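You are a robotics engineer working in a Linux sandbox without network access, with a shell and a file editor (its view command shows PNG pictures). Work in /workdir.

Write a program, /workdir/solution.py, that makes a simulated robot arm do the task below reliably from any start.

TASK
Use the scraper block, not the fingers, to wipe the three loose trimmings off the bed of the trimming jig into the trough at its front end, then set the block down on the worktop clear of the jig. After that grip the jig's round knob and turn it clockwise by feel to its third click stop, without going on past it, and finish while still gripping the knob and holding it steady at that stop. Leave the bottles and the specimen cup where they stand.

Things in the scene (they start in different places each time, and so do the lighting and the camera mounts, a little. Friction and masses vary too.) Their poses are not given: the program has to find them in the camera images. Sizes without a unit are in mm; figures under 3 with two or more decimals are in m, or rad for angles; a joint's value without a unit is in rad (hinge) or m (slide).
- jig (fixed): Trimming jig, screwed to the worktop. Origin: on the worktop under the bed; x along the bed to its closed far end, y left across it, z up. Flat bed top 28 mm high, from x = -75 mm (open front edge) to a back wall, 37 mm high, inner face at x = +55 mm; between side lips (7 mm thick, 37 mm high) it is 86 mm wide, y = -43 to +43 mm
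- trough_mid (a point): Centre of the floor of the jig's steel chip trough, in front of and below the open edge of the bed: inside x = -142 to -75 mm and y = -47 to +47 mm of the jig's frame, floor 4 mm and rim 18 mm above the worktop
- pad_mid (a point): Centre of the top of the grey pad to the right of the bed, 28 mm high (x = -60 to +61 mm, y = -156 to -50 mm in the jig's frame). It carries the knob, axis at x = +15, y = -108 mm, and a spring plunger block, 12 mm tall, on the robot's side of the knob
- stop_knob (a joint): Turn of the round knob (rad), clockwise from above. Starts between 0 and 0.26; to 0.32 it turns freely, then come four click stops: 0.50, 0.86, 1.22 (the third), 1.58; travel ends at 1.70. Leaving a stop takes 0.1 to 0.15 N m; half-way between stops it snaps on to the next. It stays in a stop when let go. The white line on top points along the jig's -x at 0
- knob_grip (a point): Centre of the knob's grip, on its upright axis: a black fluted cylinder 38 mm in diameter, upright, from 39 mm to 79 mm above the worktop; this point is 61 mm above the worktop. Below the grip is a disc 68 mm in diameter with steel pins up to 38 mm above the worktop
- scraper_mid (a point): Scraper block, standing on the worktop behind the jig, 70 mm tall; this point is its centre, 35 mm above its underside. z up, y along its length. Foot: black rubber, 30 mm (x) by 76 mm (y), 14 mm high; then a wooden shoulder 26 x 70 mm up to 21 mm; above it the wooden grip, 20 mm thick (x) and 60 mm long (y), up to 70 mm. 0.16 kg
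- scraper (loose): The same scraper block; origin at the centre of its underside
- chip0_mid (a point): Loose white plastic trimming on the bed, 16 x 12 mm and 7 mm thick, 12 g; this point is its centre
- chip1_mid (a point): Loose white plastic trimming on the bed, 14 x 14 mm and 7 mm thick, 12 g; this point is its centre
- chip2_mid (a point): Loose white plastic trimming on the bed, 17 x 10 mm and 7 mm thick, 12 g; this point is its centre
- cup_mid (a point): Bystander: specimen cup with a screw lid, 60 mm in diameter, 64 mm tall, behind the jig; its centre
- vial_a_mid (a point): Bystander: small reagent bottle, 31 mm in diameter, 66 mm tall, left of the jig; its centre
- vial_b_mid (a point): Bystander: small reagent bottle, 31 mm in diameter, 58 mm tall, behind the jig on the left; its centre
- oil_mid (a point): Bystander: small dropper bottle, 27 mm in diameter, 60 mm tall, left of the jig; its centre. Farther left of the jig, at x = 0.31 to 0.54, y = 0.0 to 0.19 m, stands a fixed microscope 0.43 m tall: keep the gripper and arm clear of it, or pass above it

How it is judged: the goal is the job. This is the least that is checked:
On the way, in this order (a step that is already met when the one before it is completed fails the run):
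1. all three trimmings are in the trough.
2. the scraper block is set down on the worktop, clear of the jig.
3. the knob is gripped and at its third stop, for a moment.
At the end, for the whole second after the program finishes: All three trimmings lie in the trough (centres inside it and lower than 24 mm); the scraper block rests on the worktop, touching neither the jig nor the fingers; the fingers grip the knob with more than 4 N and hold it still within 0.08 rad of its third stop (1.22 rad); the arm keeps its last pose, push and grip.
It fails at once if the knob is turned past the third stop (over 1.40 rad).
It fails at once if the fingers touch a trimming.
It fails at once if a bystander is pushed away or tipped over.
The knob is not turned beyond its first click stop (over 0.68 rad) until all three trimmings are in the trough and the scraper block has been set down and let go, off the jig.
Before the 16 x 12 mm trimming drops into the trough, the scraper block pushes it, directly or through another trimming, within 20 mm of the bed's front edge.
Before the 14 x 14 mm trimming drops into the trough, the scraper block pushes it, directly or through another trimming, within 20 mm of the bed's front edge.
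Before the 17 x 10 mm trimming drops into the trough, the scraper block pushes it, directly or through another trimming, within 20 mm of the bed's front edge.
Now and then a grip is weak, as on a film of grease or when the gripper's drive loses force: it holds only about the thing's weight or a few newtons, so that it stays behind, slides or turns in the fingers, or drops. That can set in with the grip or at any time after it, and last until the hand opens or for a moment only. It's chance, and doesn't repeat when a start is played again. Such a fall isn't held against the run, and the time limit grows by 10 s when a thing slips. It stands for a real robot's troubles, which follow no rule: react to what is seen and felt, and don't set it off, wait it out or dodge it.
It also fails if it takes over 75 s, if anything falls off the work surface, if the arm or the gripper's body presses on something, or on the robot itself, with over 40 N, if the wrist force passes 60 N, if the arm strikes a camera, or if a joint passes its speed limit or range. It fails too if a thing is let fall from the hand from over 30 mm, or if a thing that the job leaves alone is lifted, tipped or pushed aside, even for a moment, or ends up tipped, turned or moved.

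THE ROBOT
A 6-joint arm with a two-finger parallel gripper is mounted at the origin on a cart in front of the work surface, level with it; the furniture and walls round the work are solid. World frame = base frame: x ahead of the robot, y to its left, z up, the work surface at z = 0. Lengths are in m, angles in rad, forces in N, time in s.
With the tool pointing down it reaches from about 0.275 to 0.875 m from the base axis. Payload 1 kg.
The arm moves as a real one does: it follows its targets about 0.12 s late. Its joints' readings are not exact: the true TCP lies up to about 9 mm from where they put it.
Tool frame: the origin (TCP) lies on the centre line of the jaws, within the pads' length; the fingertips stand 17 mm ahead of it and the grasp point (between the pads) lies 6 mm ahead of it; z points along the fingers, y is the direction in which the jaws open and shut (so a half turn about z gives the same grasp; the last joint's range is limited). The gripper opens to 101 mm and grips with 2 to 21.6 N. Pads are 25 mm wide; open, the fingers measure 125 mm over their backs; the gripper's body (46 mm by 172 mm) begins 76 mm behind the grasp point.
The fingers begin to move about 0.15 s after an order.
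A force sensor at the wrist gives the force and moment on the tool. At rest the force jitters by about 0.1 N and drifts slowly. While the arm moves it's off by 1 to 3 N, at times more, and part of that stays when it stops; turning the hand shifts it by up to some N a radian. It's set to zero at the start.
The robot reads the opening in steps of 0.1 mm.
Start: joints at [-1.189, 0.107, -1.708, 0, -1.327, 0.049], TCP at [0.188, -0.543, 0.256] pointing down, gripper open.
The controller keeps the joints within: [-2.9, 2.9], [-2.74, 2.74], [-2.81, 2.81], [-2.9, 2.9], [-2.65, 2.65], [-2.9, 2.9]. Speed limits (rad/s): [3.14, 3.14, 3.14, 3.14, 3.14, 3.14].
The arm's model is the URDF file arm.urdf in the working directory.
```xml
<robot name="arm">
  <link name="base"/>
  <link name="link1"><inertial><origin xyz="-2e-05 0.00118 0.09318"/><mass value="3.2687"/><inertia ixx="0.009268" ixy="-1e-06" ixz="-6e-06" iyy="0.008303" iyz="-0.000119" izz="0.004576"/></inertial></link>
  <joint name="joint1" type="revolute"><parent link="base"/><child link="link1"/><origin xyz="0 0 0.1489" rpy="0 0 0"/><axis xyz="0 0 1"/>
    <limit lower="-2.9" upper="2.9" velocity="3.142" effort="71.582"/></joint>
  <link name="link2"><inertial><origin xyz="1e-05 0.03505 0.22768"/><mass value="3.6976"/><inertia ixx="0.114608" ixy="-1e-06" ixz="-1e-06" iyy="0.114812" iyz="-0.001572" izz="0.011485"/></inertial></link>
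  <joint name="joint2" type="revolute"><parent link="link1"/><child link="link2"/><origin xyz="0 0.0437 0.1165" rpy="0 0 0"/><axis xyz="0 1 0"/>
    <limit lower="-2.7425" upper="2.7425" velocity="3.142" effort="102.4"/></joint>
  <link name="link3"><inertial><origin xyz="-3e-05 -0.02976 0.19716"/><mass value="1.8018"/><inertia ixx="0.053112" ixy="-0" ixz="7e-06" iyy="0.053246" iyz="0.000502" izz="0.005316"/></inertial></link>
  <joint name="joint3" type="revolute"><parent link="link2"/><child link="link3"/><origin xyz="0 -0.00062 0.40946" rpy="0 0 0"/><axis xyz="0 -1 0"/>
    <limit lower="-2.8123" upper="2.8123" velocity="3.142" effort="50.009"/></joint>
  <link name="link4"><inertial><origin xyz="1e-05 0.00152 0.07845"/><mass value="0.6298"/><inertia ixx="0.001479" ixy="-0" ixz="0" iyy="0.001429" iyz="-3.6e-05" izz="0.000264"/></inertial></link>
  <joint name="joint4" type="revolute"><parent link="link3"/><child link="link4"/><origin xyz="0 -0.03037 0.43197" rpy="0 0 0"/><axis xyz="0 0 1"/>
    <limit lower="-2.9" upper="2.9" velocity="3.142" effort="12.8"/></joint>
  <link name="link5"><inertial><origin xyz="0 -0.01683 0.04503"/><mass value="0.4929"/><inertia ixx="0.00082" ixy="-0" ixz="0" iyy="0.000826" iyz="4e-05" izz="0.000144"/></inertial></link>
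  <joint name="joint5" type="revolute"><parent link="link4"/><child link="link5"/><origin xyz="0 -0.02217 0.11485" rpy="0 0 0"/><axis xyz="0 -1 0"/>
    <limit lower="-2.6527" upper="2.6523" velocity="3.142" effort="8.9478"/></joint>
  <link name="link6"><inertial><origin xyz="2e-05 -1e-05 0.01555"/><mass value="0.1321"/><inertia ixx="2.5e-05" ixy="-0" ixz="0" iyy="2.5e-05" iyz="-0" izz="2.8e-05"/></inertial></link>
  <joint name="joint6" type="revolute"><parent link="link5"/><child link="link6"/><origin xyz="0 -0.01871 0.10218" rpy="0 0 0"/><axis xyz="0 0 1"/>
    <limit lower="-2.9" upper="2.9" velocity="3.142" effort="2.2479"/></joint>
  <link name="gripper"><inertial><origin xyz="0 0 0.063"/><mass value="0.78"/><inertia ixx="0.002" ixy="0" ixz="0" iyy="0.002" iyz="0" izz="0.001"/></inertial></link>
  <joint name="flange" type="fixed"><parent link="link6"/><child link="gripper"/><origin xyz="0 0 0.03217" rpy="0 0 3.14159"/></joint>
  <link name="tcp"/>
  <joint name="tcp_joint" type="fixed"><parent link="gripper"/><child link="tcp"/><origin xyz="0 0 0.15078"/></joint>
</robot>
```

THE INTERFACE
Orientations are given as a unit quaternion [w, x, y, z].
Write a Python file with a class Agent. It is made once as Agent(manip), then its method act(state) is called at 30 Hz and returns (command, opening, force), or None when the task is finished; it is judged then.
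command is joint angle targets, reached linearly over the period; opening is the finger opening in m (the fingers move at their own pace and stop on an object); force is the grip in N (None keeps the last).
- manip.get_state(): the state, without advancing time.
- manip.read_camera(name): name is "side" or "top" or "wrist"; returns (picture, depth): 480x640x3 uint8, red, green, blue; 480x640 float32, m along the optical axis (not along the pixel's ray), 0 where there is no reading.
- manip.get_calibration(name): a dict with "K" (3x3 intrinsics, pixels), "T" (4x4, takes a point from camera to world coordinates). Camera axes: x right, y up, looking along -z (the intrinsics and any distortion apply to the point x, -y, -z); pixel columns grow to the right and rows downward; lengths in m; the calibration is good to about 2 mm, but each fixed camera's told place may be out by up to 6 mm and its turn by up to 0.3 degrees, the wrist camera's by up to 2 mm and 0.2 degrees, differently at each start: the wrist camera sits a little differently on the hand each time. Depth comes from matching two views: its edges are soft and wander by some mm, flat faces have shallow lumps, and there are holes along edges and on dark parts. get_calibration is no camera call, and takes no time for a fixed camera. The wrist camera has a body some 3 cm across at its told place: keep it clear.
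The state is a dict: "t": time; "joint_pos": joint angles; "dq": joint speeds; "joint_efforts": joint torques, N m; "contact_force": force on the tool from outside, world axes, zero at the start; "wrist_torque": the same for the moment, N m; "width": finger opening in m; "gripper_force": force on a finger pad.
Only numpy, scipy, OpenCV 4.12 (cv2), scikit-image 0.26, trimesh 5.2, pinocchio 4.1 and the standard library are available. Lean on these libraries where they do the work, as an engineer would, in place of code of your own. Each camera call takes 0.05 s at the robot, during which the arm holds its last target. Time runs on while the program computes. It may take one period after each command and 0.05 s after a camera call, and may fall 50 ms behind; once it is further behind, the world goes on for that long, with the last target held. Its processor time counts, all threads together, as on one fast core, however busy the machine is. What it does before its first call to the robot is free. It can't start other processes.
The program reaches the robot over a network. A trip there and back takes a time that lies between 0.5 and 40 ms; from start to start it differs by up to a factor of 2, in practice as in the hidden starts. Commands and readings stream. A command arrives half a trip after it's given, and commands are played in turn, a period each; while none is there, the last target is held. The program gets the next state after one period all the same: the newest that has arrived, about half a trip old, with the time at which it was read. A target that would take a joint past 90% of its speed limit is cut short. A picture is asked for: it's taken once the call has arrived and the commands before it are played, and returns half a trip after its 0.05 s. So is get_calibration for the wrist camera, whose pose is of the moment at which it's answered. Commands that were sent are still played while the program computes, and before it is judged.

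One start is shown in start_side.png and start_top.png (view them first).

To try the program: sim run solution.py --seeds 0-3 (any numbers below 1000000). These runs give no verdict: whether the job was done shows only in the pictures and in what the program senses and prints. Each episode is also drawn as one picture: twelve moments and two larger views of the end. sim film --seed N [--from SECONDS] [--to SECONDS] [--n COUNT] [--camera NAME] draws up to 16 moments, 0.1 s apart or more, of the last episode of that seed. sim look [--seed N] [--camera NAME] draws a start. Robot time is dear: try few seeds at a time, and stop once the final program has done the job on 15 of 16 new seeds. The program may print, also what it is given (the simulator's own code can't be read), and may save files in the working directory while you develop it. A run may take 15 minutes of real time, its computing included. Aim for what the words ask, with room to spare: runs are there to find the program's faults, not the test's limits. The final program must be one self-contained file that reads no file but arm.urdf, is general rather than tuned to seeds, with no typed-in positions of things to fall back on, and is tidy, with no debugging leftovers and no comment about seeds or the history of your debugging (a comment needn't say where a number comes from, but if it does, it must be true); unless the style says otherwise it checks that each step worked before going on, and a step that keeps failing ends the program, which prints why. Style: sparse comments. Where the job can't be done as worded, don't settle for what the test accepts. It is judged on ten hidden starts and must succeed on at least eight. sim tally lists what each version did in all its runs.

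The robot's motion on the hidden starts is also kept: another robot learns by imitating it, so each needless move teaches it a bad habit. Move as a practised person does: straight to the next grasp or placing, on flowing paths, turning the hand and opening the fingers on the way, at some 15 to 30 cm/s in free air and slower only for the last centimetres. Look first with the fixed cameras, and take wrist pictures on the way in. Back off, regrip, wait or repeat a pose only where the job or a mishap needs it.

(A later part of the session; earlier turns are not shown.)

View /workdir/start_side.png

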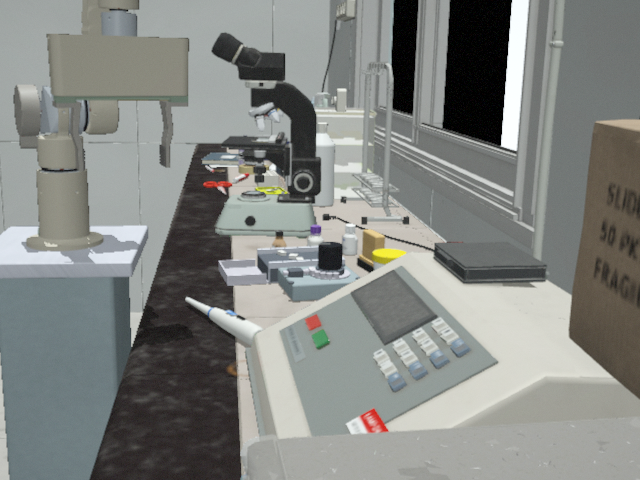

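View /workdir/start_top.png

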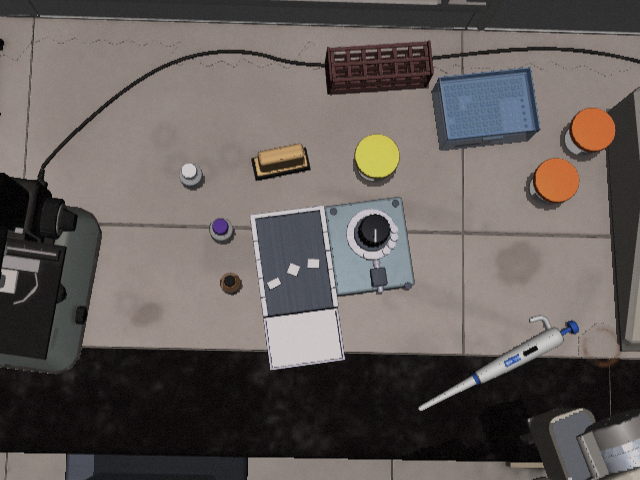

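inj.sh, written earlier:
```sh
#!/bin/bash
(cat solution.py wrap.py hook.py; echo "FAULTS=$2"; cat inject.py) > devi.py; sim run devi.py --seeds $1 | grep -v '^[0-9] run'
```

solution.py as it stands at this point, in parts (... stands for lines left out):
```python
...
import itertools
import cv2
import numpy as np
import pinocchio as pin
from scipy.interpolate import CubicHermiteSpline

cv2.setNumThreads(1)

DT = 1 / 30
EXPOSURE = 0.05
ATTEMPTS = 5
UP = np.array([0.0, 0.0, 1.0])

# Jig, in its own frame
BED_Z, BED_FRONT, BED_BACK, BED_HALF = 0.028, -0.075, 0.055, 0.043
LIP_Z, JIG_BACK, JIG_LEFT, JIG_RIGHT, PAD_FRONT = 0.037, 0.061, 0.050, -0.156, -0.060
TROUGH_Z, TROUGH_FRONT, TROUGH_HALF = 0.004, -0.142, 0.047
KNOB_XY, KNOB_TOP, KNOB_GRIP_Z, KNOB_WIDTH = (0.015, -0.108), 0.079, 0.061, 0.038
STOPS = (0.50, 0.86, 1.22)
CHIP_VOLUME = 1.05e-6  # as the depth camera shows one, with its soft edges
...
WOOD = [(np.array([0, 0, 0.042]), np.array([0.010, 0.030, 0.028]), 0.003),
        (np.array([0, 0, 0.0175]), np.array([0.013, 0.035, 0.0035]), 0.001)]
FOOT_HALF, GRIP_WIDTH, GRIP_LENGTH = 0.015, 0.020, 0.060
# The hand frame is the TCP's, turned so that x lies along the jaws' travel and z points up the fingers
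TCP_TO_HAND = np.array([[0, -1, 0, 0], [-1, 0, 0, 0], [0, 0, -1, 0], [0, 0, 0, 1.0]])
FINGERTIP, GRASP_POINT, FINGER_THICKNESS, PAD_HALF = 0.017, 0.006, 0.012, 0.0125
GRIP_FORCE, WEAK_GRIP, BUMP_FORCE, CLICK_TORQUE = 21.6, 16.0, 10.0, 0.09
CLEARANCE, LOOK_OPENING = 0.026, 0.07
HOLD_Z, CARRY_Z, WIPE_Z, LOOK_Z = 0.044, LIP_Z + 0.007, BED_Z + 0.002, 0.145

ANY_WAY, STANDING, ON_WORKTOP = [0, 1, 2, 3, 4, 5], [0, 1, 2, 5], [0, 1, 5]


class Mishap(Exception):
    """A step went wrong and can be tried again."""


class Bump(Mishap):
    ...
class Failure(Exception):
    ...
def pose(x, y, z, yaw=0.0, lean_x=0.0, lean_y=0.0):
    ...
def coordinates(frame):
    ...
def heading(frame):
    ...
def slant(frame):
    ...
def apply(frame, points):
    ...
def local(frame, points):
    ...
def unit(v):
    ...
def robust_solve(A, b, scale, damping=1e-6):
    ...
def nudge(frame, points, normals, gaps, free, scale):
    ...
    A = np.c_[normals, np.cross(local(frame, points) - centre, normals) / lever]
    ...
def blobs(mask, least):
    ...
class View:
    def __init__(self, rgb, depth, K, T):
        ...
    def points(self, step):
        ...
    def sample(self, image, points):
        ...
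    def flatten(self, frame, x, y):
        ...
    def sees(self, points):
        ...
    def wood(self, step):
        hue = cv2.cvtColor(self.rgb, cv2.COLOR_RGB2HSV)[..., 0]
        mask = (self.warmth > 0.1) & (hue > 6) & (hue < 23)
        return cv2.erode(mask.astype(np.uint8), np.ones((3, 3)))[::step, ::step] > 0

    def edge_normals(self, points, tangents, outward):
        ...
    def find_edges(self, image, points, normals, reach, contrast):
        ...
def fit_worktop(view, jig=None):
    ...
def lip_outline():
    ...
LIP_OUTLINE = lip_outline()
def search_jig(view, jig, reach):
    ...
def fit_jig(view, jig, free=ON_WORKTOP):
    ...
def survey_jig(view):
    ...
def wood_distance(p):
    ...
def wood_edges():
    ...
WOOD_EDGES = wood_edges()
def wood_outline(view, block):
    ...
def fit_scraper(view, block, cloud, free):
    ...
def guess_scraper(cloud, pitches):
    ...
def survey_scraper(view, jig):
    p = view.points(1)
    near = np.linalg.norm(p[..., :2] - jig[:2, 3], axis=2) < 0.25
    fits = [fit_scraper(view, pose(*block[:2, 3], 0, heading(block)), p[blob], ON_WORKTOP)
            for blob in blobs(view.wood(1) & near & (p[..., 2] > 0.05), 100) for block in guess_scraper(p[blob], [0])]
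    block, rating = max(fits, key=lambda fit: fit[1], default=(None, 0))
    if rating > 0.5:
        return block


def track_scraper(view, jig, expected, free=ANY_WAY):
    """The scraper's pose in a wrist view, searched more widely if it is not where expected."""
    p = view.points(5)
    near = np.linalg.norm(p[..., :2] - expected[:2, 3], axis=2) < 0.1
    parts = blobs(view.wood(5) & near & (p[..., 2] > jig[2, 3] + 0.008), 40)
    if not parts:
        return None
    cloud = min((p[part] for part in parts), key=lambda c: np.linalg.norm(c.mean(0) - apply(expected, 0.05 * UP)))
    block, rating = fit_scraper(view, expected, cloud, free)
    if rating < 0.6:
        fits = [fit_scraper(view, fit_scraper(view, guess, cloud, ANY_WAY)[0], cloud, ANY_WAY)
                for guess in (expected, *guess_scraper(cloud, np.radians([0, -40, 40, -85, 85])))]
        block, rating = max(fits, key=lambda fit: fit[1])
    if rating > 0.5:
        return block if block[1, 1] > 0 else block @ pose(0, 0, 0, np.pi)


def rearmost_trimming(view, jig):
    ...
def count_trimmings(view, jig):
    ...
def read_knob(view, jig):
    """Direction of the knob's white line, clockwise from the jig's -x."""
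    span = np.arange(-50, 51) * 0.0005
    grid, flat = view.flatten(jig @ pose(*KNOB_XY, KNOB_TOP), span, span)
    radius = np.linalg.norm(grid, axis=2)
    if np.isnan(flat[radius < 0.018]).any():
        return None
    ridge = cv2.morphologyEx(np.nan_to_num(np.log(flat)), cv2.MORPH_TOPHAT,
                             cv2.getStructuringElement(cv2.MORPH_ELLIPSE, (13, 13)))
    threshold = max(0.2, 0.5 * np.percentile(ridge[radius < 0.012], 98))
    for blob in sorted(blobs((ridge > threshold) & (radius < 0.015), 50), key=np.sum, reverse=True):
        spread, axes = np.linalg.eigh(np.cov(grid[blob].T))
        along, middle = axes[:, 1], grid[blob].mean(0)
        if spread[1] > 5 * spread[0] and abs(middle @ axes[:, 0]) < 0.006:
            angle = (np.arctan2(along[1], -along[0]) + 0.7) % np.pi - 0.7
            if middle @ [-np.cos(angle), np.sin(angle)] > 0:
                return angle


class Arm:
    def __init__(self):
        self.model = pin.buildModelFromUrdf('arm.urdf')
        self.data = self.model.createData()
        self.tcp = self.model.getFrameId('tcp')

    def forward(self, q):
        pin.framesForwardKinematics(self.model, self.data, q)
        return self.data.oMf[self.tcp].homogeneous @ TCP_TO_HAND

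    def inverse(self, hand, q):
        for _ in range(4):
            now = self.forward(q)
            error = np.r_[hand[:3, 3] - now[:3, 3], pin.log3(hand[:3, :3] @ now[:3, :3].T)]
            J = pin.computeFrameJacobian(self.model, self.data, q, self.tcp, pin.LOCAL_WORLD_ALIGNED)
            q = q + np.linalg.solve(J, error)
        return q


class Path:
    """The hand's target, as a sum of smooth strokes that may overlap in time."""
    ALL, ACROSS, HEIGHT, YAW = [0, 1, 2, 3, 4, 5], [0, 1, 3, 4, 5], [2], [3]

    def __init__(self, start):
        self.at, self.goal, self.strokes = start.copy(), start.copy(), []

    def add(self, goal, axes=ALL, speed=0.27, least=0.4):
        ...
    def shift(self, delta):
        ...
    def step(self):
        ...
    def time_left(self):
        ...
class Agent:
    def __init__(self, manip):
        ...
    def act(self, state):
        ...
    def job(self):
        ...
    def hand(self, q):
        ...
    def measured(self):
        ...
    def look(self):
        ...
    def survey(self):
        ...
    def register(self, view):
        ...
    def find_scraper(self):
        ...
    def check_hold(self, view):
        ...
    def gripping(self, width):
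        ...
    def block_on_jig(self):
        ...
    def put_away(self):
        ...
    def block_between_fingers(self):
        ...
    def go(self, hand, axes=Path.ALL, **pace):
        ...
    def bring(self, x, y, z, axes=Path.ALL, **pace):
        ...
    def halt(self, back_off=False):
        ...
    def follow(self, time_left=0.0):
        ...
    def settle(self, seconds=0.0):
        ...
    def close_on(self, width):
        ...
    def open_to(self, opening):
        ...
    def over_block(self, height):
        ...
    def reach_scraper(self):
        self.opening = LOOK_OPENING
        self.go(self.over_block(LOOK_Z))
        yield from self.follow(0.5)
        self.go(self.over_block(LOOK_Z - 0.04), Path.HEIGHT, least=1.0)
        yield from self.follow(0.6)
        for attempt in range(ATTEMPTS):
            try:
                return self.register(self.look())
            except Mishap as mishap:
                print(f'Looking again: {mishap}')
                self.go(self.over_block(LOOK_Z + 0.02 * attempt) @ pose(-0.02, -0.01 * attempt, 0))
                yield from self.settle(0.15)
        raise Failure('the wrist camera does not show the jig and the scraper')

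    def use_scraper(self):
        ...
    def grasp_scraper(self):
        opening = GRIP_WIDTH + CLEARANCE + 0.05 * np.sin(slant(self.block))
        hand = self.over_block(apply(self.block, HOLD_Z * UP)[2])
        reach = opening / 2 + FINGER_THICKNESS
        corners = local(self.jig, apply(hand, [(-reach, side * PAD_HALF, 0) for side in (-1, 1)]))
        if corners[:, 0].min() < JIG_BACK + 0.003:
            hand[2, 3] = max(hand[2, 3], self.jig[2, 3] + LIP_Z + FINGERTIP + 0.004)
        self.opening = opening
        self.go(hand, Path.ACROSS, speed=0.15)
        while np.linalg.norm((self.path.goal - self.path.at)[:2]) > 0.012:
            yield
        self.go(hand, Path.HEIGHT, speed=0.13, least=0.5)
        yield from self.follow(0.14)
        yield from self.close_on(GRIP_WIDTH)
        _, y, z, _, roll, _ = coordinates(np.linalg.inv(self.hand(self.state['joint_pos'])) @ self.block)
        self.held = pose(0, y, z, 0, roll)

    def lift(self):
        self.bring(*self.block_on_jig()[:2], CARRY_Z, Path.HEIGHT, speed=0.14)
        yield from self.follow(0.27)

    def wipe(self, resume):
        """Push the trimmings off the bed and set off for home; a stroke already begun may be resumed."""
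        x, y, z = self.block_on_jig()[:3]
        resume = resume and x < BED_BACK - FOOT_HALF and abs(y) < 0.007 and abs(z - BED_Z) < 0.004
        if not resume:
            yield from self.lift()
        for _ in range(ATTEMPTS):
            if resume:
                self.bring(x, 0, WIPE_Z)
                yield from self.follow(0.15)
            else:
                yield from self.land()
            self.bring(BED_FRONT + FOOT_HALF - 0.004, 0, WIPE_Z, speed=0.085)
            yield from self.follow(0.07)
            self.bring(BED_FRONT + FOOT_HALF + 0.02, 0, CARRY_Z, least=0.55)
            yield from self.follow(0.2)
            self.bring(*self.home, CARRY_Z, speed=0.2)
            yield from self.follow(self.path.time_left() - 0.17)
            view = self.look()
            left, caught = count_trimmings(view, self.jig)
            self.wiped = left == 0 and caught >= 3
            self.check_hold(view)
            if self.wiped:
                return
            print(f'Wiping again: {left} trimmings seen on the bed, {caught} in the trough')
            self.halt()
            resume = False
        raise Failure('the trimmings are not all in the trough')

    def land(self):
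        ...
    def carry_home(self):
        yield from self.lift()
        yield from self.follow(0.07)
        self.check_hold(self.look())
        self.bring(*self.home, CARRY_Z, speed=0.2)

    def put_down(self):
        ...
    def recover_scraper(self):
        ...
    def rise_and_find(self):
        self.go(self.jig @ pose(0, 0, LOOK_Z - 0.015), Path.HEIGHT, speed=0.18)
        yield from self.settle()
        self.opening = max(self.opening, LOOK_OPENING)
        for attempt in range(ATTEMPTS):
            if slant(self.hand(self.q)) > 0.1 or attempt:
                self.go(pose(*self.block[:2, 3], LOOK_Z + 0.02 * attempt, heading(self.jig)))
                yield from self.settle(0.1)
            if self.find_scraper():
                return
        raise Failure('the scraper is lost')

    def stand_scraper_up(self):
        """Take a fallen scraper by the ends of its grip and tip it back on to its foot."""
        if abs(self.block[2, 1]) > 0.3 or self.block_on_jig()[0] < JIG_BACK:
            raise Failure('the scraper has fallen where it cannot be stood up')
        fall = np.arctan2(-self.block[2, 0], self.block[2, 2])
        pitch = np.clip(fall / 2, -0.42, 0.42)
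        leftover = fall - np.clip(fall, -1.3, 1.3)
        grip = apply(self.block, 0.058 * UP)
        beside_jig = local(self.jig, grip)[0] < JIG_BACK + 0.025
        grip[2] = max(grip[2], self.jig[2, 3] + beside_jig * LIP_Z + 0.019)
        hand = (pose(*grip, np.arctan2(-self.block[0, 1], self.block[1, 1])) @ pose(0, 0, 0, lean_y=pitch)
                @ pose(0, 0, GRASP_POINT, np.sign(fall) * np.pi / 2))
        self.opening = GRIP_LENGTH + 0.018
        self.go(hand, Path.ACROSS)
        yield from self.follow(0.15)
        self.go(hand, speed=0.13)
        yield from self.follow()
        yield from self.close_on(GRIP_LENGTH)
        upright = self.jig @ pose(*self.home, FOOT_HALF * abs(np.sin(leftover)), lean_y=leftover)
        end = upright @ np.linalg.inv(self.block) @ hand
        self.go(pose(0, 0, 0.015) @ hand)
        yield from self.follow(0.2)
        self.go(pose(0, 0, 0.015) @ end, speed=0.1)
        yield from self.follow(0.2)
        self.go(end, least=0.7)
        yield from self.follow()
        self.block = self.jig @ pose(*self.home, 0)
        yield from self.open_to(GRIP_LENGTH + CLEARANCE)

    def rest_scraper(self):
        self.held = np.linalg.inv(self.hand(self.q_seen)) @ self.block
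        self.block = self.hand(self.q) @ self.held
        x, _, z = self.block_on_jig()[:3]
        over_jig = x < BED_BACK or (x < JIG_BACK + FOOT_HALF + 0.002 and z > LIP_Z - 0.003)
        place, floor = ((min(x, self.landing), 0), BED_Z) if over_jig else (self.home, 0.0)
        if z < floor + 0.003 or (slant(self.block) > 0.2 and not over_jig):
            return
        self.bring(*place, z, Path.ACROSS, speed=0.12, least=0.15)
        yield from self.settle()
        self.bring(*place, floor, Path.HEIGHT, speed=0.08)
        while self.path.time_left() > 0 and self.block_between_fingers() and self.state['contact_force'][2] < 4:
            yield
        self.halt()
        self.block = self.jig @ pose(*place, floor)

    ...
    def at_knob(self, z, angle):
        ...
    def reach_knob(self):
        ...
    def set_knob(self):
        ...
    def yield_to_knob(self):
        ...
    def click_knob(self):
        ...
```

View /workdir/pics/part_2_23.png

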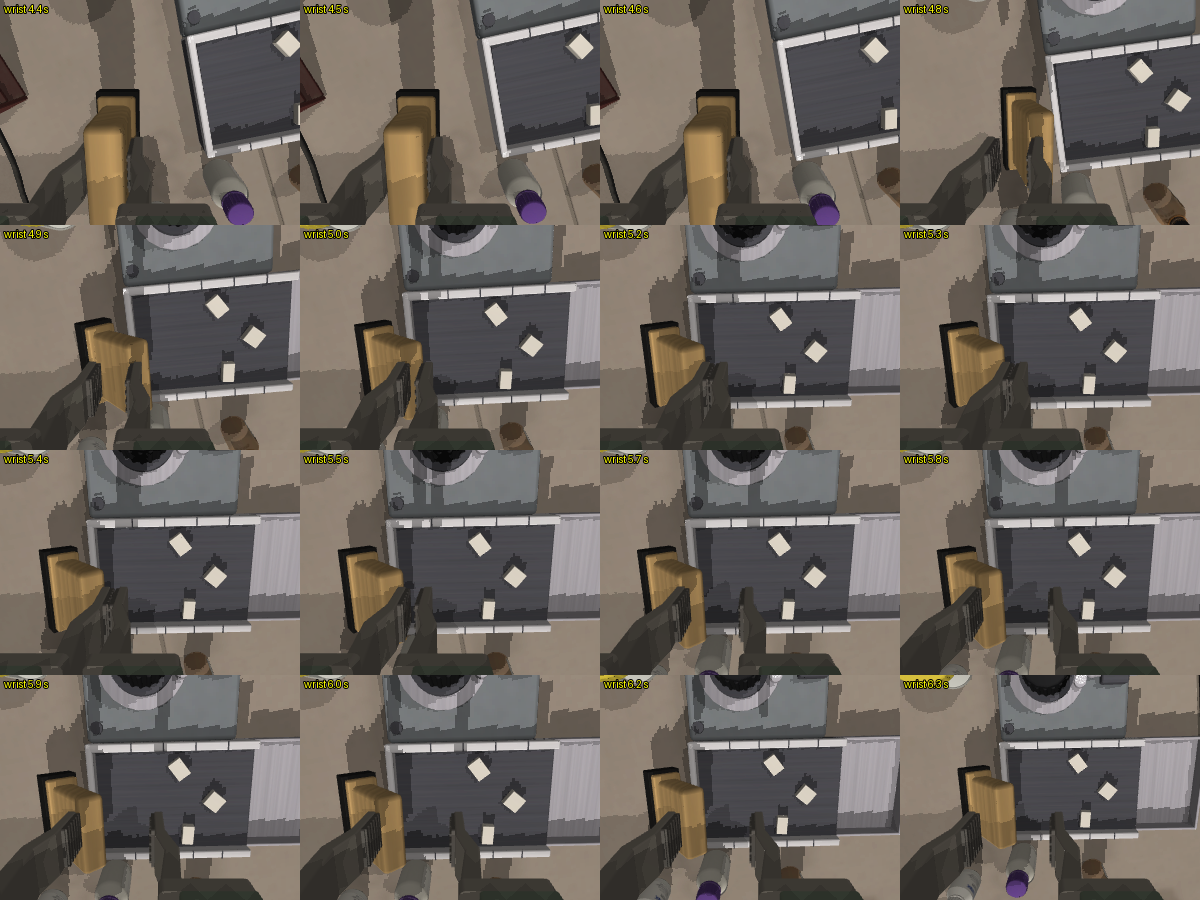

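```bash
cd /workdir; cat > t7.py <<'E'
exec(open('solution.py').read())
import pickle,time,glob
np.set_printoptions(precision=2,suppress=True,linewidth=160)
f6=lambda T:None if T is None else coordinates(T)*[1e3,1e3,1e3,57.3,57.3,57.3]
of=fit_scraper
def fit_scraper(*a):
    r=of(*a);R.append(round(float(r[1]),2));return r
def load(f):
    d=pickle.load(open(f,'rb'));return d,[View(w['rgb'],w['depth'],w['K'],w['T']) for w in d['views']]
d,V=load('data/run_95355.pkl');J=d['vars']['jig']
for v in V[3:]:
    for g in (d['vars']['block'],J@pose(.06,0,.044)):
        R=[];S=track_scraper(v,J,g);print(f6(np.linalg.inv(J)@S),R)
mount=d['vars']['mount']
for f in glob.glob('data/run_*.pkl'):
    d,V=load(f)
    if 'mount' not in d['vars'] or 'home' not in d['vars'] or len(V)!=8: continue
    J=d['vars']['jig'];R=[]
    j=survey_jig(V[0]);S=survey_scraper(V[0],j);R=[max(R)]
    track_scraper(V[1],J,J@np.linalg.inv(j)@S,STANDING)
    for v in V[2:6]: track_scraper(v,J,v.T@np.linalg.inv(mount)@pose(0,0,-.044))
    print(f,R,[round(float(np.median(v.warmth[v.wood(1)])),2) for v in V[2:5]], round(float(np.median(V[0].warmth)),3))
E
python t7.py
```

```text
[77.64 51.27 33.47 40.54 83.11 -6.04] [0.53, 0.53, 0.53, 0.04, 0.13, 0.13, 0.51, 0.16, 0.32, 0.52, 0.53, 0.01, 0.07, 0.48, 0.51, 0.05, 0.14, 0.14, 0.18, 0.12, 0.14, 0.07, 0.08]
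[77.64 51.27 33.47 40.54 83.11 -6.04] [0.14, 0.14, 0.09, 0.04, 0.13, 0.13, 0.51, 0.16, 0.32, 0.52, 0.53, 0.01, 0.07, 0.48, 0.51, 0.05, 0.14, 0.14, 0.18, 0.12, 0.14, 0.07, 0.08]
[74.64 53.34 38.21 43.29 87.86 -2.08] [0.67]
[ 99.41  12.96   9.46  -0.57  -1.27 -41.75] [0.1, 0.1, 0.11, 0.23, 0.42, 0.09, 0.97, 0.67, 0.97, 0.45, 0.97, 0.07, 0.39, 0.09, 0.62, 0.09, 0.11, 0.02, 0.02, 0.05, 0.16, 0.03, 0.05]
[74.91 51.69 36.01 42.52 83.84 -3.25] [0.74]
[ 99.28  12.81  10.5   -0.4   -1.31 -41.96] [0.22, 0.22, 0.19, 0.27, 0.35, 0.05, 0.39, 1.0, 1.0, 0.31, 0.69, 0.05, 0.07, 0.13, 0.23, 0.06, 0.09, 0.04, 0.05, 0.05, 0.05, 0.04, 0.06]
data/run_42158.pkl [0.98, 0.99, 1.0, 0.98, 1.0, 1.0] [0.18, 0.18, 0.18] 0.051
data/run_44837.pkl [0.96, 0.98, 0.98, 1.0, 1.0, 1.0] [0.16, 0.16, 0.16] 0.041
data/run_89213.pkl [1.0, 0.87, 0.98, 1.0, 1.0, 1.0] [0.17, 0.17, 0.17] 0.071
data/run_96504.pkl [0.98, 0.99, 1.0, 1.0, 1.0, 1.0] [0.15, 0.15, 0.15] 0.043
data/run_89090.pkl [0.99, 0.97, 1.0, 0.95, 0.98, 1.0] [0.15, 0.15, 0.15] 0.051
data/run_10414.pkl [1.0, 0.98, 1.0, 0.98, 0.98, 1.0] [0.16, 0.16, 0.16] 0.053
data/run_95470.pkl [1.0, 1.0, 1.0, 0.97, 1.0, 1.0] [0.16, 0.16, 0.16] 0.047
data/run_91589.pkl [0.98, 0.98, 1.0, 0.98, 0.98, 1.0] [0.16, 0.16, 0.17] 0.047
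```

```bash
cd /workdir; python - <<'E'
s=open('solution.py').read()
def rep(a,b):
    global s
    assert s.count(a)==1,(a,s.count(a)); s=s.replace(a,b)
rep("    if rating < 0.6:","    if rating < 0.8:")
rep("    if rating > 0.5:\n        return block if","    if rating > 0.6:\n        return block if")
rep("self.warmth > 0.1)","self.warmth > 0.09)")
rep("""        self.bring(*self.block_on_jig()[:2], CARRY_Z, Path.HEIGHT, speed=0.14)
        yield from self.follow(0.27)
""","""        x, y = self.block_on_jig()[:2]
        self.bring(x, y, CARRY_Z, Path.HEIGHT, speed=0.14)
        yield from self.follow(0.27 if x > JIG_BACK + FOOT_HALF + 0.025 else 0.05)
""")
rep("""        yield from self.lift()
        yield from self.follow(0.07)
""","""        yield from self.lift()
        yield from self.follow()
""")
open('solution.py','w').write(s)
E
./inj.sh 23 "[('block',0.55,0.35,21.6),('knob',2.3,99,7)]"
# development only: knock the block flat, away from the jig, as the old regrasp did
cat > knock.py <<'E'

_C = Agent
class Agent(_C):
    def grasp_scraper(s):
        if not hasattr(s, '_k'):
            s._k = 1; s.opening = 0.0; b = s.block
            s.go(b @ pose(-.03, 0, .11), Path.ALL); yield from s.settle(.3)
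            s.go(b @ pose(-.03, 0, .075)); yield from s.settle(.1)
            s.go(b @ pose(.025, 0, .075), speed=.06); yield from s.settle(.4)
            raise Mishap('knocked over on purpose')
        yield from super().grasp_scraper()
E
cat solution.py wrap.py hook.py knock.py > devi.py; sim run devi.py --seeds 28
```

```text
seed 23: ran (29.4 s, 0.36 s of it while the program computed)
  peaks (forces smoothed over 0.04 s; joint_speed as a share of its limit): {'wrist_N': 4.5, 'joint_speed': 0.41}
  printed:
    [0.00]     read_knob 0.041
    [2.55]     track_scraper [124.3  13.6   0.2 -12.6   0.    0. ]
    [4.33] INJECT ('block', 0.55, 0.35, 21.6)
    [4.36]     track_scraper [126.1  13.5  39.5 -12.3  -0.6  -0.2]
    [4.97] Recovering: the grip on the scraper has given way
    [5.07]     track_scraper None
    [5.76]     track_scraper [ 99.4  13.    9.5  -0.5  -1.2 -41.8]
    [6.40]     track_scraper [ 99.2  12.8  10.4  -0.3  -1.4 -41.9]
    [14.55]     track_scraper [122.8  18.9   0.1   5.    0.3   0.2]
    [16.77]     track_scraper [124.8  18.6  39.7   5.   -0.7  -0.3]
    [17.61]     track_scraper [25.7  0.4 44.6  0.2 -0.7  0.1]
    [19.88]     count_trimmings [0, 3]
    [19.88]     track_scraper [-39.9  -0.6  44.1   0.1  -0.2  -0.2]
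    [21.93]     track_scraper [125.9  14.4  -0.2  -0.3  -0.3   0.1]
    [23.40]     read_knob 0.052
    [26.68] INJECT ('knob', 2.3, 99, 7)
    [26.72] Gripping the knob again: the grip on the knob has given way
    [27.02]     read_knob 1.218
    [27.97]     read_knob 1.214
    [27.97] Done: trimmings in the trough, scraper set down, knob held at its third stop
    [27.97] saved data/run_95355.pkl
seed 23 drawn, picture: /workdir/pics/film_27_23.png
seed 28: stopped at 14.49 s: the arm or the gripper's body pressed on something with over 40 N (arm wrist1 on window_c5) (14.49 s, 0.53 s of it while the program computed)
  peaks (forces smoothed over 0.04 s; joint_speed as a share of its limit): {'wrist_N': 6.87, 'joint_speed': 0.41}
  printed:
    [0.00]     read_knob 0.242
    [2.57]     track_scraper [115.3  -7.3  -0.5  16.6   0.    0. ]
    [5.83] Recovering: knocked over on purpose
    [6.40]     track_scraper [133.4  -1.   16.1  17.1 -27.8  91.3]
    [7.16]     track_scraper [159.5  49.   13.2 -80.2  86.3  25.7]
    [10.18] Recovering: the fingers have no firm grip
    [10.51]     track_scraper [162.2  49.9   8.3 -75.4  81.3  28.9]
    [12.78]     track_scraper [137.9  -0.8  16.9  19.8 -32.2  90.4]
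seed 28 drawn, picture: /workdir/pics/film_28_28.png
1 run
```

```bash
cd /workdir; python - <<'E'
s=open('solution.py').read()
def rep(a,b):
    global s
    assert s.count(a)==1,(a,s.count(a)); s=s.replace(a,b)
i=s.index("    def stand_scraper_up");j=s.index("    def rest_scraper")
s=s[:i]+'''    def stand_scraper_up(self):
        """Take a scraper that leans on the back wall by the ends of its grip, and tip it back on to its foot."""
        fall = np.arctan2(-self.block[2, 0], self.block[2, 2])
        # Any other fall needs the hand tilted away from the robot, and the window leaves the wrist no room for that
        if not -1.15 < fall < 0 or abs(self.block[2, 1]) > 0.3 or self.block_on_jig()[0] < JIG_BACK:
            raise Failure('the scraper has fallen where it cannot be stood up')
        pitch = max(fall, -0.75)
        grip = apply(self.block, 0.058 * UP)
        grip[2] = max(grip[2], self.jig[2, 3] + LIP_Z + 0.02)
        hand = (pose(*grip, np.arctan2(-self.block[0, 1], self.block[1, 1])) @ pose(0, 0, 0, lean_y=pitch)
                @ pose(0, 0, GRASP_POINT, np.pi / 2))
        self.opening = GRIP_LENGTH + 0.018
        self.go(hand, Path.ACROSS)
        yield from self.follow(0.15)
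        self.go(hand, speed=0.13)
        yield from self.follow(0.1)
        yield from self.close_on(GRIP_LENGTH)
        upright = self.jig @ pose(*self.home, FOOT_HALF * np.sin(pitch - fall), lean_y=fall - pitch)
        end = upright @ np.linalg.inv(self.block) @ hand
        self.go(pose(0, 0, 0.015) @ hand)
        yield from self.follow(0.2)
        self.go(pose(0, 0, 0.015) @ end, speed=0.1)
        yield from self.follow(0.2)
        self.go(end, least=0.7)
        yield from self.follow()
        self.block = upright
        yield from self.open_to(GRIP_LENGTH + 0.018)

'''+s[j:]
rep("""        for attempt in range(ATTEMPTS):
            if slant(self.hand(self.q)) > 0.1 or attempt:
                self.go(pose(*self.block[:2, 3], LOOK_Z + 0.02 * attempt, heading(self.jig)))
                yield from self.settle(0.1)
            if self.find_scraper():
                return
""","""        for attempt in range(ATTEMPTS):
            if self.find_scraper():
                return
            self.go(pose(*self.block[:2, 3], LOOK_Z + 0.02 * attempt, heading(self.jig)))
            yield from self.settle(0.1)
""")
rep("""        while np.linalg.norm((self.path.goal - self.path.at)[:2]) > 0.012:
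""","""        while np.linalg.norm((self.path.goal - self.path.at) * [1, 1, 0, 0.08, 0.08, 0.08]) > 0.012:
""")
open('solution.py','w').write(s)
E
./inj.sh 23 "[('block',0.55,0.35,21.6)]"; sed -n '/^class Agent/,$p' solution.py; awk 'length>120' solution.py; wc -l solution.py
```

```text
seed 23: ran (27.78 s, 0.25 s of it while the program computed)
  peaks (forces smoothed over 0.04 s; joint_speed as a share of its limit): {'wrist_N': 3.76, 'joint_speed': 0.63}
  printed:
    [0.00]     read_knob 0.041
    [2.57]     track_scraper [124.4  13.7  -0.1 -12.5   0.    0. ]
    [4.34] INJECT ('block', 0.55, 0.35, 21.6)
    [4.38]     track_scraper [126.1  13.5  39.7 -12.2  -0.5  -0.1]
    [4.98] Recovering: the grip on the scraper has given way
    [5.08]     track_scraper [ 96.7  16.7  13.8   0.5  18.  -40.5]
    [5.80]     track_scraper [ 98.2  12.1   9.5  -0.6  -1.2 -40.3]
    [6.34]     track_scraper [ 98.2  11.9   9.9  -0.3  -1.6 -40.7]
    [12.46]     track_scraper [120.3  15.2   0.1  -1.   -0.1   0.2]
    [16.07]     track_scraper [122.6  17.   39.7  -0.8   0.   -0.7]
    [16.92]     track_scraper [25.9  2.1 44.8  0.  -0.2 -0.4]
    [19.19]     count_trimmings [0, 3]
    [19.19]     track_scraper [-40.1  -0.4  43.7   0.2   0.1   0.1]
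    [21.23]     track_scraper [125.6  14.4  -0.5  -0.5  -0.7  -0. ]
    [22.71]     read_knob 0.055
    [26.39]     read_knob 1.223
    [26.39] Done: trimmings in the trough, scraper set down, knob held at its third stop
    [26.39] saved data/run_95355.pkl
seed 23 drawn, picture: /workdir/pics/film_29_23.png
class Agent:
    def __init__(self, manip):
        self.manip, self.arm = manip, Arm()
        self.lean = np.zeros(3)  # how the hand really leans, beyond what the joints report
        self.opening = 0.1
        self.held = None  # the scraper's pose in the hand frame
        self.wiped = False
        self.steps = self.job()

    def act(self, state):
        self.state = state
        try:
            next(self.steps)
        except StopIteration:
            return None
        except (Failure, Mishap) as reason:
            print(f'Stopping: {reason}')
            return None
        self.path.step()
        self.q = self.arm.inverse(pose(*self.path.at), self.q)
        return self.q, self.opening, GRIP_FORCE

    def job(self):
        self.survey()
        yield from self.reach_scraper()
        yield from self.use_scraper()
        yield from self.reach_knob()
        yield from self.set_knob()
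        print('Done: trimmings in the trough, scraper set down, knob held at its third stop')

    # Sensing

    def hand(self, q):
        hand = self.arm.forward(q)
        hand[:3, :3] = pin.exp3(self.lean) @ hand[:3, :3]
        return hand

    def measured(self):
        return coordinates(self.arm.forward(self.state['joint_pos']))

    def look(self):
        before = self.state
        rgb, depth = self.manip.read_camera('wrist')
        after = self.state = self.manip.get_state()
        t, q, dq = ([state[key] for state in (before, after)] for key in ('t', 'joint_pos', 'dq'))
        self.q_seen = CubicHermiteSpline(t, q, dq)(max(t[1] - EXPOSURE, t[0])) if t[1] > t[0] else q[1]
        return View(rgb, depth, self.K, self.hand(self.q_seen) @ self.mount)

    def survey(self):
        self.q = self.state['joint_pos'].copy()
        self.path = Path(self.measured())
        top, wrist = self.manip.get_calibration('top'), self.manip.get_calibration('wrist')
        self.K, self.mount = wrist['K'], np.linalg.inv(self.hand(self.manip.get_state()['joint_pos'])) @ wrist['T']
        for _ in range(ATTEMPTS):
            view = View(*self.manip.read_camera('top'), top['K'], top['T'])
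            plane = fit_worktop(view)
            view.T = pose(0, 0, -plane[2], 0, -plane[1], plane[0]) @ view.T
            self.jig = survey_jig(view)
            if self.jig is None:
                continue
            self.block, rear = survey_scraper(view, self.jig), rearmost_trimming(view, self.jig)
            if self.block is not None and rear is not None:
                self.landing = min(rear + FOOT_HALF + 0.012, (rear + BED_BACK) / 2)
                self.home = local(self.jig, self.block[:3, 3])[:2]
                self.angle = read_knob(view, self.jig)
                return
        raise Failure('the top camera does not show the jig, the trimmings and the scraper')

    def register(self, view):
        """Carry the top camera's scene over into the arm's own coordinates."""
        plane = fit_worktop(view, self.jig)
        self.lean += [-plane[1], plane[0], 0]
        hand = self.hand(self.q_seen)
        view.T = hand @ self.mount
        level = pose(*self.jig[:2, 3], plane @ [*hand[:2, 3], 1], heading(self.jig))
        jig = fit_jig(view, search_jig(view, level, 0.025))
        if jig is None:
            raise Mishap('the wrist camera does not show the jig')
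        block = track_scraper(view, jig, jig @ np.linalg.inv(self.jig) @ self.block, STANDING)
        if block is None:
            raise Mishap('the wrist camera does not show the scraper')
        self.jig, self.block = jig, block

    def find_scraper(self):
        block = track_scraper(self.look(), self.jig, self.block)
        if block is not None:
            self.block = block
        return block is not None

    def check_hold(self, view):
        hand = self.hand(self.q_seen)
        block = track_scraper(view, self.jig, hand @ self.held)
        if block is None:
            raise Mishap('the scraper is not to be seen in the hand')
        self.block, held = block, np.linalg.inv(hand) @ block
        change = np.linalg.inv(self.held) @ held
        self.held = held
        if np.linalg.norm(change[1:3, 3]) > 0.004 or abs(change[2, 1]) > 0.06:
            raise Mishap('the scraper has slid in the fingers')

    def gripping(self, width):
        return abs(self.state['width'] - width) < 0.004 and self.state['gripper_force'] > WEAK_GRIP

    def block_on_jig(self):
        return coordinates(np.linalg.inv(self.jig) @ self.block)

    def put_away(self):
        x, _, z = self.block_on_jig()[:3]
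        return x > JIG_BACK + FOOT_HALF + 0.015 and abs(z) < 0.005 and slant(self.block) < 0.1

    def block_between_fingers(self):
        return abs(self.state['width'] - GRIP_WIDTH) < 0.006

    # Moving

    def go(self, hand, axes=Path.ALL, **pace):
        self.path.add(coordinates(hand) - np.r_[0, 0, 0, 0, self.lean[:2]], axes, **pace)

    def bring(self, x, y, z, axes=Path.ALL, **pace):
        """Move the held scraper to this place in the jig's frame, upright and square to the jig."""
        self.go(self.jig @ pose(x, y, z) @ np.linalg.inv(self.held), axes, **pace)

    def halt(self, back_off=False):
        self.path = Path(self.path.at)
        if back_off:
            self.path.add(self.measured(), speed=0.4, least=0.15)

    def follow(self, time_left=0.0):
        while self.path.time_left() > time_left + 1e-6:
            yield
            if np.linalg.norm(self.state['contact_force']) > BUMP_FORCE:
                raise Bump('the hand has run into something')
            if self.held is not None and not self.gripping(GRIP_WIDTH):
                raise Mishap('the grip on the scraper has given way')

    def settle(self, seconds=0.0):
        while self.path.time_left() > 0:
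            yield
        for _ in range(round(seconds / DT)):
            yield

    def close_on(self, width):
        self.opening = 0.0
        for _ in range(round(1.0 / DT)):
            yield
            if self.gripping(width):
                yield
                return
        raise Mishap('the fingers have no firm grip')

    def open_to(self, opening):
        self.opening, self.held = opening, None
        for _ in range(round(1.0 / DT)):
            yield
            if self.state['width'] > opening - 0.01:
                return
        raise Failure('the fingers do not open')

    # The scraper

    def over_block(self, height):
        return pose(*apply(self.block, HOLD_Z * UP)[:2], height, heading(self.block))

    def reach_scraper(self):
        self.opening = LOOK_OPENING
        self.go(self.over_block(LOOK_Z))
        yield from self.follow(0.5)
        self.go(self.over_block(LOOK_Z - 0.04), Path.HEIGHT, least=1.0)
        yield from self.follow(0.6)
        for attempt in range(ATTEMPTS):
            try:
                return self.register(self.look())
            except Mishap as mishap:
                print(f'Looking again: {mishap}')
                self.go(self.over_block(LOOK_Z + 0.02 * attempt) @ pose(-0.02, -0.01 * attempt, 0))
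                yield from self.settle(0.15)
        raise Failure('the wrist camera does not show the jig and the scraper')

    def use_scraper(self):
        trouble = None
        for _ in range(ATTEMPTS):
            try:
                if trouble:
                    yield from self.recover_scraper()
                if not (self.wiped and self.put_away()):
                    yield from self.grasp_scraper()
                    yield from self.carry_home() if self.wiped else self.wipe(resume=not isinstance(trouble, Bump))
                    yield from self.put_down()
                return
            except Mishap as mishap:
                print(f'Recovering: {mishap}')
                trouble = mishap
                self.halt(back_off=isinstance(mishap, Bump))
        raise Failure(f'work with the scraper keeps going wrong: {trouble}')

    def grasp_scraper(self):
        opening = GRIP_WIDTH + CLEARANCE + 0.05 * np.sin(slant(self.block))
        hand = self.over_block(apply(self.block, HOLD_Z * UP)[2])
        reach = opening / 2 + FINGER_THICKNESS
        corners = local(self.jig, apply(hand, [(-reach, side * PAD_HALF, 0) for side in (-1, 1)]))
        if corners[:, 0].min() < JIG_BACK + 0.003:
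            hand[2, 3] = max(hand[2, 3], self.jig[2, 3] + LIP_Z + FINGERTIP + 0.004)
        self.opening = opening
        self.go(hand, Path.ACROSS, speed=0.15)
        while np.linalg.norm((self.path.goal - self.path.at) * [1, 1, 0, 0.08, 0.08, 0.08]) > 0.012:
            yield
        self.go(hand, Path.HEIGHT, speed=0.13, least=0.5)
        yield from self.follow(0.14)
        yield from self.close_on(GRIP_WIDTH)
        _, y, z, _, roll, _ = coordinates(np.linalg.inv(self.hand(self.state['joint_pos'])) @ self.block)
        self.held = pose(0, y, z, 0, roll)

    def lift(self):
        x, y = self.block_on_jig()[:2]
        self.bring(x, y, CARRY_Z, Path.HEIGHT, speed=0.14)
        yield from self.follow(0.27 if x > JIG_BACK + FOOT_HALF + 0.025 else 0.05)

    def wipe(self, resume):
        """Push the trimmings off the bed and set off for home; a stroke already begun may be resumed."""
        x, y, z = self.block_on_jig()[:3]
        resume = resume and x < BED_BACK - FOOT_HALF and abs(y) < 0.007 and abs(z - BED_Z) < 0.004
        if not resume:
            yield from self.lift()
        for _ in range(ATTEMPTS):
            if resume:
                self.bring(x, 0, WIPE_Z)
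                yield from self.follow(0.15)
            else:
                yield from self.land()
            self.bring(BED_FRONT + FOOT_HALF - 0.004, 0, WIPE_Z, speed=0.085)
            yield from self.follow(0.07)
            self.bring(BED_FRONT + FOOT_HALF + 0.02, 0, CARRY_Z, least=0.55)
            yield from self.follow(0.2)
            self.bring(*self.home, CARRY_Z, speed=0.2)
            yield from self.follow(self.path.time_left() - 0.17)
            view = self.look()
            left, caught = count_trimmings(view, self.jig)
            self.wiped = left == 0 and caught >= 3
            self.check_hold(view)
            if self.wiped:
                return
            print(f'Wiping again: {left} trimmings seen on the bed, {caught} in the trough')
            self.halt()
            resume = False
        raise Failure('the trimmings are not all in the trough')

    def land(self):
        self.bring(self.landing, 0, CARRY_Z, speed=0.2)
        yield from self.follow(self.path.time_left() - 0.17)
        self.check_hold(self.look())
        yield from self.follow(0.23)
        self.bring(self.landing, 0, WIPE_Z, Path.HEIGHT, least=0.65)
        yield from self.follow(0.5)
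        view = self.look()
        self.check_hold(view)
        jig = fit_jig(view, self.jig, [1, 5])
        self.jig = self.jig if jig is None else jig
        self.bring(self.landing, 0, WIPE_Z, least=0.25)
        yield from self.follow(0.3)

    def carry_home(self):
        yield from self.lift()
        yield from self.follow()
        self.check_hold(self.look())
        self.bring(*self.home, CARRY_Z, speed=0.2)

    def put_down(self):
        yield from self.follow(0.33)
        self.bring(*self.home, 0.004, Path.HEIGHT, speed=0.14)
        yield from self.follow(0.25)
        self.bring(*self.home, -0.001, Path.HEIGHT, least=0.45)
        yield from self.follow()
        self.block = self.hand(self.q) @ self.held
        yield from self.open_to(GRIP_WIDTH + CLEARANCE)
        if not (self.find_scraper() and self.put_away()):
            raise Mishap('the scraper does not stand where it was set down')

    def recover_scraper(self):
        """Rest the scraper on the bed or worktop if it is still in the fingers, let go, and find it anew."""
        yield from self.settle(0.1)
        if self.held is not None:
            self.block = self.hand(self.state['joint_pos']) @ self.held
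            if self.find_scraper() and self.block_between_fingers():
                yield from self.rest_scraper()
        yield from self.open_to(min(max(GRIP_WIDTH + CLEARANCE, self.state['width'] + 0.012), 0.1))
        if self.find_scraper() and max(slant(self.block), slant(self.hand(self.q))) < 0.1:
            x, y, _ = local(self.hand(self.q), apply(self.block, HOLD_Z * UP))
            if abs(x) < 0.008 and abs(y) < 0.03:
                return
        yield from self.rise_and_find()
        if slant(self.block) > 0.45:
            yield from self.stand_scraper_up()
            yield from self.rise_and_find()
            if slant(self.block) > 0.45:
                raise Mishap('the scraper has not stayed upright')

    def rise_and_find(self):
        self.go(self.jig @ pose(0, 0, LOOK_Z - 0.015), Path.HEIGHT, speed=0.18)
        yield from self.settle()
        self.opening = max(self.opening, LOOK_OPENING)
        for attempt in range(ATTEMPTS):
            if self.find_scraper():
                return
            self.go(pose(*self.block[:2, 3], LOOK_Z + 0.02 * attempt, heading(self.jig)))
            yield from self.settle(0.1)
        raise Failure('the scraper is lost')

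    def stand_scraper_up(self):
        """Take a scraper that leans on the back wall by the ends of its grip, and tip it back on to its foot."""
        fall = np.arctan2(-self.block[2, 0], self.block[2, 2])
        # Any other fall needs the hand tilted away from the robot, and the window leaves the wrist no room for that
        if not -1.15 < fall < 0 or abs(self.block[2, 1]) > 0.3 or self.block_on_jig()[0] < JIG_BACK:
            raise Failure('the scraper has fallen where it cannot be stood up')
        pitch = max(fall, -0.75)
        grip = apply(self.block, 0.058 * UP)
        grip[2] = max(grip[2], self.jig[2, 3] + LIP_Z + 0.02)
        hand = (pose(*grip, np.arctan2(-self.block[0, 1], self.block[1, 1])) @ pose(0, 0, 0, lean_y=pitch)
                @ pose(0, 0, GRASP_POINT, np.pi / 2))
        self.opening = GRIP_LENGTH + 0.018
        self.go(hand, Path.ACROSS)
        yield from self.follow(0.15)
        self.go(hand, speed=0.13)
        yield from self.follow(0.1)
        yield from self.close_on(GRIP_LENGTH)
        upright = self.jig @ pose(*self.home, FOOT_HALF * np.sin(pitch - fall), lean_y=fall - pitch)
        end = upright @ np.linalg.inv(self.block) @ hand
        self.go(pose(0, 0, 0.015) @ hand)
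        yield from self.follow(0.2)
        self.go(pose(0, 0, 0.015) @ end, speed=0.1)
        yield from self.follow(0.2)
        self.go(end, least=0.7)
        yield from self.follow()
        self.block = upright
        yield from self.open_to(GRIP_LENGTH + 0.018)

    def rest_scraper(self):
        self.held = np.linalg.inv(self.hand(self.q_seen)) @ self.block
        self.block = self.hand(self.q) @ self.held
        x, _, z = self.block_on_jig()[:3]
        over_jig = x < BED_BACK or (x < JIG_BACK + FOOT_HALF + 0.002 and z > LIP_Z - 0.003)
        place, floor = ((min(x, self.landing), 0), BED_Z) if over_jig else (self.home, 0.0)
        if z < floor + 0.003 or (slant(self.block) > 0.2 and not over_jig):
            return
        self.bring(*place, z, Path.ACROSS, speed=0.12, least=0.15)
        yield from self.settle()
        self.bring(*place, floor, Path.HEIGHT, speed=0.08)
        while self.path.time_left() > 0 and self.block_between_fingers() and self.state['contact_force'][2] < 4:
            yield
        self.halt()
        self.block = self.jig @ pose(*place, floor)

    # The knob

    def at_knob(self, z, angle):
        """Hand pose on the knob's axis, wound back far enough for the rest of the turn."""
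        return self.jig @ pose(*KNOB_XY, z, 0.35 - angle)

    def reach_knob(self):
        above = self.at_knob(KNOB_TOP + FINGERTIP + 0.016, 0)
        self.go(above, Path.HEIGHT, speed=0.22)
        yield from self.follow(0.3)
        self.opening = KNOB_WIDTH + CLEARANCE
        self.go(above, Path.ACROSS)
        yield from self.follow(0.33)
        self.go(self.at_knob(KNOB_GRIP_Z + GRASP_POINT, 0), Path.HEIGHT, least=0.9)
        yield from self.follow(0.65)
        readings = (read_knob(self.look(), self.jig), self.angle)
        self.angle = next((a for a in readings if a is not None and -0.06 < a < STOPS[0] + 0.06), None)
        yield from self.follow(0.17)

    def set_knob(self):
        for _ in range(ATTEMPTS):
            try:
                yield from self.close_on(KNOB_WIDTH)
                if self.angle is None:
                    self.angle = read_knob(self.look(), self.jig)
                if self.angle is None:
                    raise Mishap("the knob's line cannot be read")
                if self.angle > STOPS[-1] + 0.17:
                    raise Failure('the knob is beyond its third stop')
                if self.angle < STOPS[-1] - 0.035:
                    yield from self.click_knob()
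                elif self.angle > STOPS[-1] + 0.035:
                    self.path.add(self.path.goal + self.angle - STOPS[-1], Path.YAW)
                for _ in range(8):
                    yield from self.yield_to_knob()
                angle = read_knob(self.look(), self.jig)
                if angle is not None and abs(angle - STOPS[-1]) > 0.05:
                    raise Mishap(f'the knob stands at {angle:.2f} rad')
                if not self.gripping(KNOB_WIDTH):
                    raise Mishap('the grip on the knob has given way')
                return
            except Mishap as mishap:
                print(f'Gripping the knob again: {mishap}')
                self.halt()
                yield from self.open_to(KNOB_WIDTH + 0.02)
                self.angle = read_knob(self.look(), self.jig)
                self.go(self.at_knob(KNOB_GRIP_Z + GRASP_POINT, self.angle or 0), Path.YAW, least=0.3)
                yield from self.follow(0.1)
        raise Failure('the knob could not be brought to its third stop')

    def yield_to_knob(self):
        """One period in which the hand's target drifts to where the knob's fixed axis holds it."""
        self.path.shift(np.r_[0.1 * (self.measured() - self.path.at)[:2], 0, 0, 0, 0])
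        yield

    def click_knob(self):
        """Turn on from stop to stop; each is felt as a sudden rise of the torque."""
        zero = self.angle + self.measured()[3]
        speed, now = 0.0, self.angle
        for stop in STOPS:
            if stop < self.angle + 0.08 and stop != STOPS[-1]:
                continue
            lowest = np.inf
            while self.state['wrist_torque'][2] < lowest + CLICK_TORQUE:
                if now > max(stop - 0.2, self.angle + 0.015):
                    lowest = min(lowest, self.state['wrist_torque'][2])
                to_go = STOPS[-1] - 0.02 - (zero - self.path.at[3])
                speed = min(speed + 2 * DT, 0.65, np.sqrt(0.12 ** 2 + 2.5 * max(to_go, 0)))
                self.path.shift(np.r_[0, 0, 0, -speed * DT, 0, 0])
                yield from self.yield_to_knob()
                before, now = now, zero - self.measured()[3]
                if now > stop + 0.07:
                    raise Mishap('a click has not come')
                if not self.gripping(KNOB_WIDTH):
                    raise Mishap('the grip on the knob has given way')
            error = (before + now) / 2 - stop
            if abs(error) > 0.07:
                raise Mishap('a click has come early')
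            zero, now = zero - error, now - error
        self.path.add(np.full(6, zero - STOPS[-1]), Path.YAW, least=0.15)
846 solution.py
```

```bash
cd /workdir; python - <<'E'
s=open('solution.py').read()
def rep(a,b):
    global s
    assert s.count(a)==1,(a,s.count(a)); s=s.replace(a,b)
rep("""                for _ in range(8):
                    yield from self.yield_to_knob()
                angle = read_knob(self.look(), self.jig)
                if angle is not None and abs(angle - STOPS[-1]) > 0.05:
                    raise Mishap(f'the knob stands at {angle:.2f} rad')
""","""                for _ in range(round((self.path.time_left() + 0.13) / DT)):
                    yield from self.yield_to_knob()
                self.angle = read_knob(self.look(), self.jig)
                if self.angle is not None and abs(self.angle - STOPS[-1]) > 0.05:
                    raise Mishap(f'the knob stands at {self.angle:.2f} rad')
""")
rep("""        print('Done: trimmings in the trough, scraper set down, knob held at its third stop')
""","""        line = 'cannot be read' if self.angle is None else f'reads {self.angle:.3f} rad'
        print(f'Done: trimmings in the trough, scraper set down, knob held at its third stop (its line {line})')
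""")
rep("EXPOSURE = 0.05\n","CAMERA_TIME = 0.05\n"); rep("t[1] - EXPOSURE","t[1] - CAMERA_TIME")
rep("ANY_WAY, STANDING,","# Which of x, y, z and the turns about them a fit may change\nANY_WAY, STANDING,")
rep('''"""The hand's target, as a sum of smooth strokes that may overlap in time."""''','''"""The hand's target (x, y, z, yaw, two leans), as a sum of smooth strokes that may overlap in time."""''')
open('solution.py','w').write(s)
E
awk 'length>120' solution.py; sim run solution.py --seeds 100-107
```

```text
seed 100: ran (15.94 s, 0.07 s of it while the program computed)
  peaks (forces smoothed over 0.04 s; joint_speed as a share of its limit): {'wrist_N': 3.32, 'joint_speed': 0.3}
  printed:
    Done: trimmings in the trough, scraper set down, knob held at its third stop (its line reads 1.244 rad)
seed 101: ran (15.77 s, 0.07 s of it while the program computed)
  peaks (forces smoothed over 0.04 s; joint_speed as a share of its limit): {'wrist_N': 4.26, 'joint_speed': 0.31}
  printed:
    Done: trimmings in the trough, scraper set down, knob held at its third stop (its line reads 1.225 rad)
seed 102: ran (15.73 s, 0.06 s of it while the program computed)
  peaks (forces smoothed over 0.04 s; joint_speed as a share of its limit): {'wrist_N': 4.79, 'joint_speed': 0.31}
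  printed:
    Done: trimmings in the trough, scraper set down, knob held at its third stop (its line reads 1.219 rad)
seed 103: ran (15.92 s, 0.05 s of it while the program computed)
  peaks (forces smoothed over 0.04 s; joint_speed as a share of its limit): {'wrist_N': 3.71, 'joint_speed': 0.34}
  printed:
    Done: trimmings in the trough, scraper set down, knob held at its third stop (its line reads 1.214 rad)
seed 104: ran (16.01 s, 0.09 s of it while the program computed)
  peaks (forces smoothed over 0.04 s; joint_speed as a share of its limit): {'wrist_N': 4.32, 'joint_speed': 0.31}
  printed:
    Done: trimmings in the trough, scraper set down, knob held at its third stop (its line reads 1.226 rad)
seed 105: ran (15.82 s, 0.07 s of it while the program computed)
  peaks (forces smoothed over 0.04 s; joint_speed as a share of its limit): {'wrist_N': 4.1, 'joint_speed': 0.33}
  printed:
    Done: trimmings in the trough, scraper set down, knob held at its third stop (its line reads 1.228 rad)
seed 106: ran (15.52 s, 0.06 s of it while the program computed)
  peaks (forces smoothed over 0.04 s; joint_speed as a share of its limit): {'wrist_N': 4.28, 'joint_speed': 0.33}
  printed:
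    Done: trimmings in the trough, scraper set down, knob held at its third stop (its line reads 1.222 rad)
seed 107: ran (19.94 s)
  peaks (forces smoothed over 0.04 s; joint_speed as a share of its limit): {'wrist_N': 4.15, 'joint_speed': 0.32}
  printed:
    Recovering: the grip on the scraper has given way
    Recovering: the grip on the scraper has given way
    Done: trimmings in the trough, scraper set down, knob held at its third stop (its line reads 1.232 rad)
seed 100 drawn, picture: /workdir/pics/film_37_100.png
seed 101 drawn, picture: /workdir/pics/film_37_101.png
seed 102 drawn, picture: /workdir/pics/film_37_102.png
seed 103 drawn, picture: /workdir/pics/film_37_103.png
seed 104 drawn, picture: /workdir/pics/film_37_104.png
seed 105 drawn, picture: /workdir/pics/film_37_105.png
seed 106 drawn, picture: /workdir/pics/film_37_106.png
seed 107 drawn, picture: /workdir/pics/film_37_107.png
8 run
```

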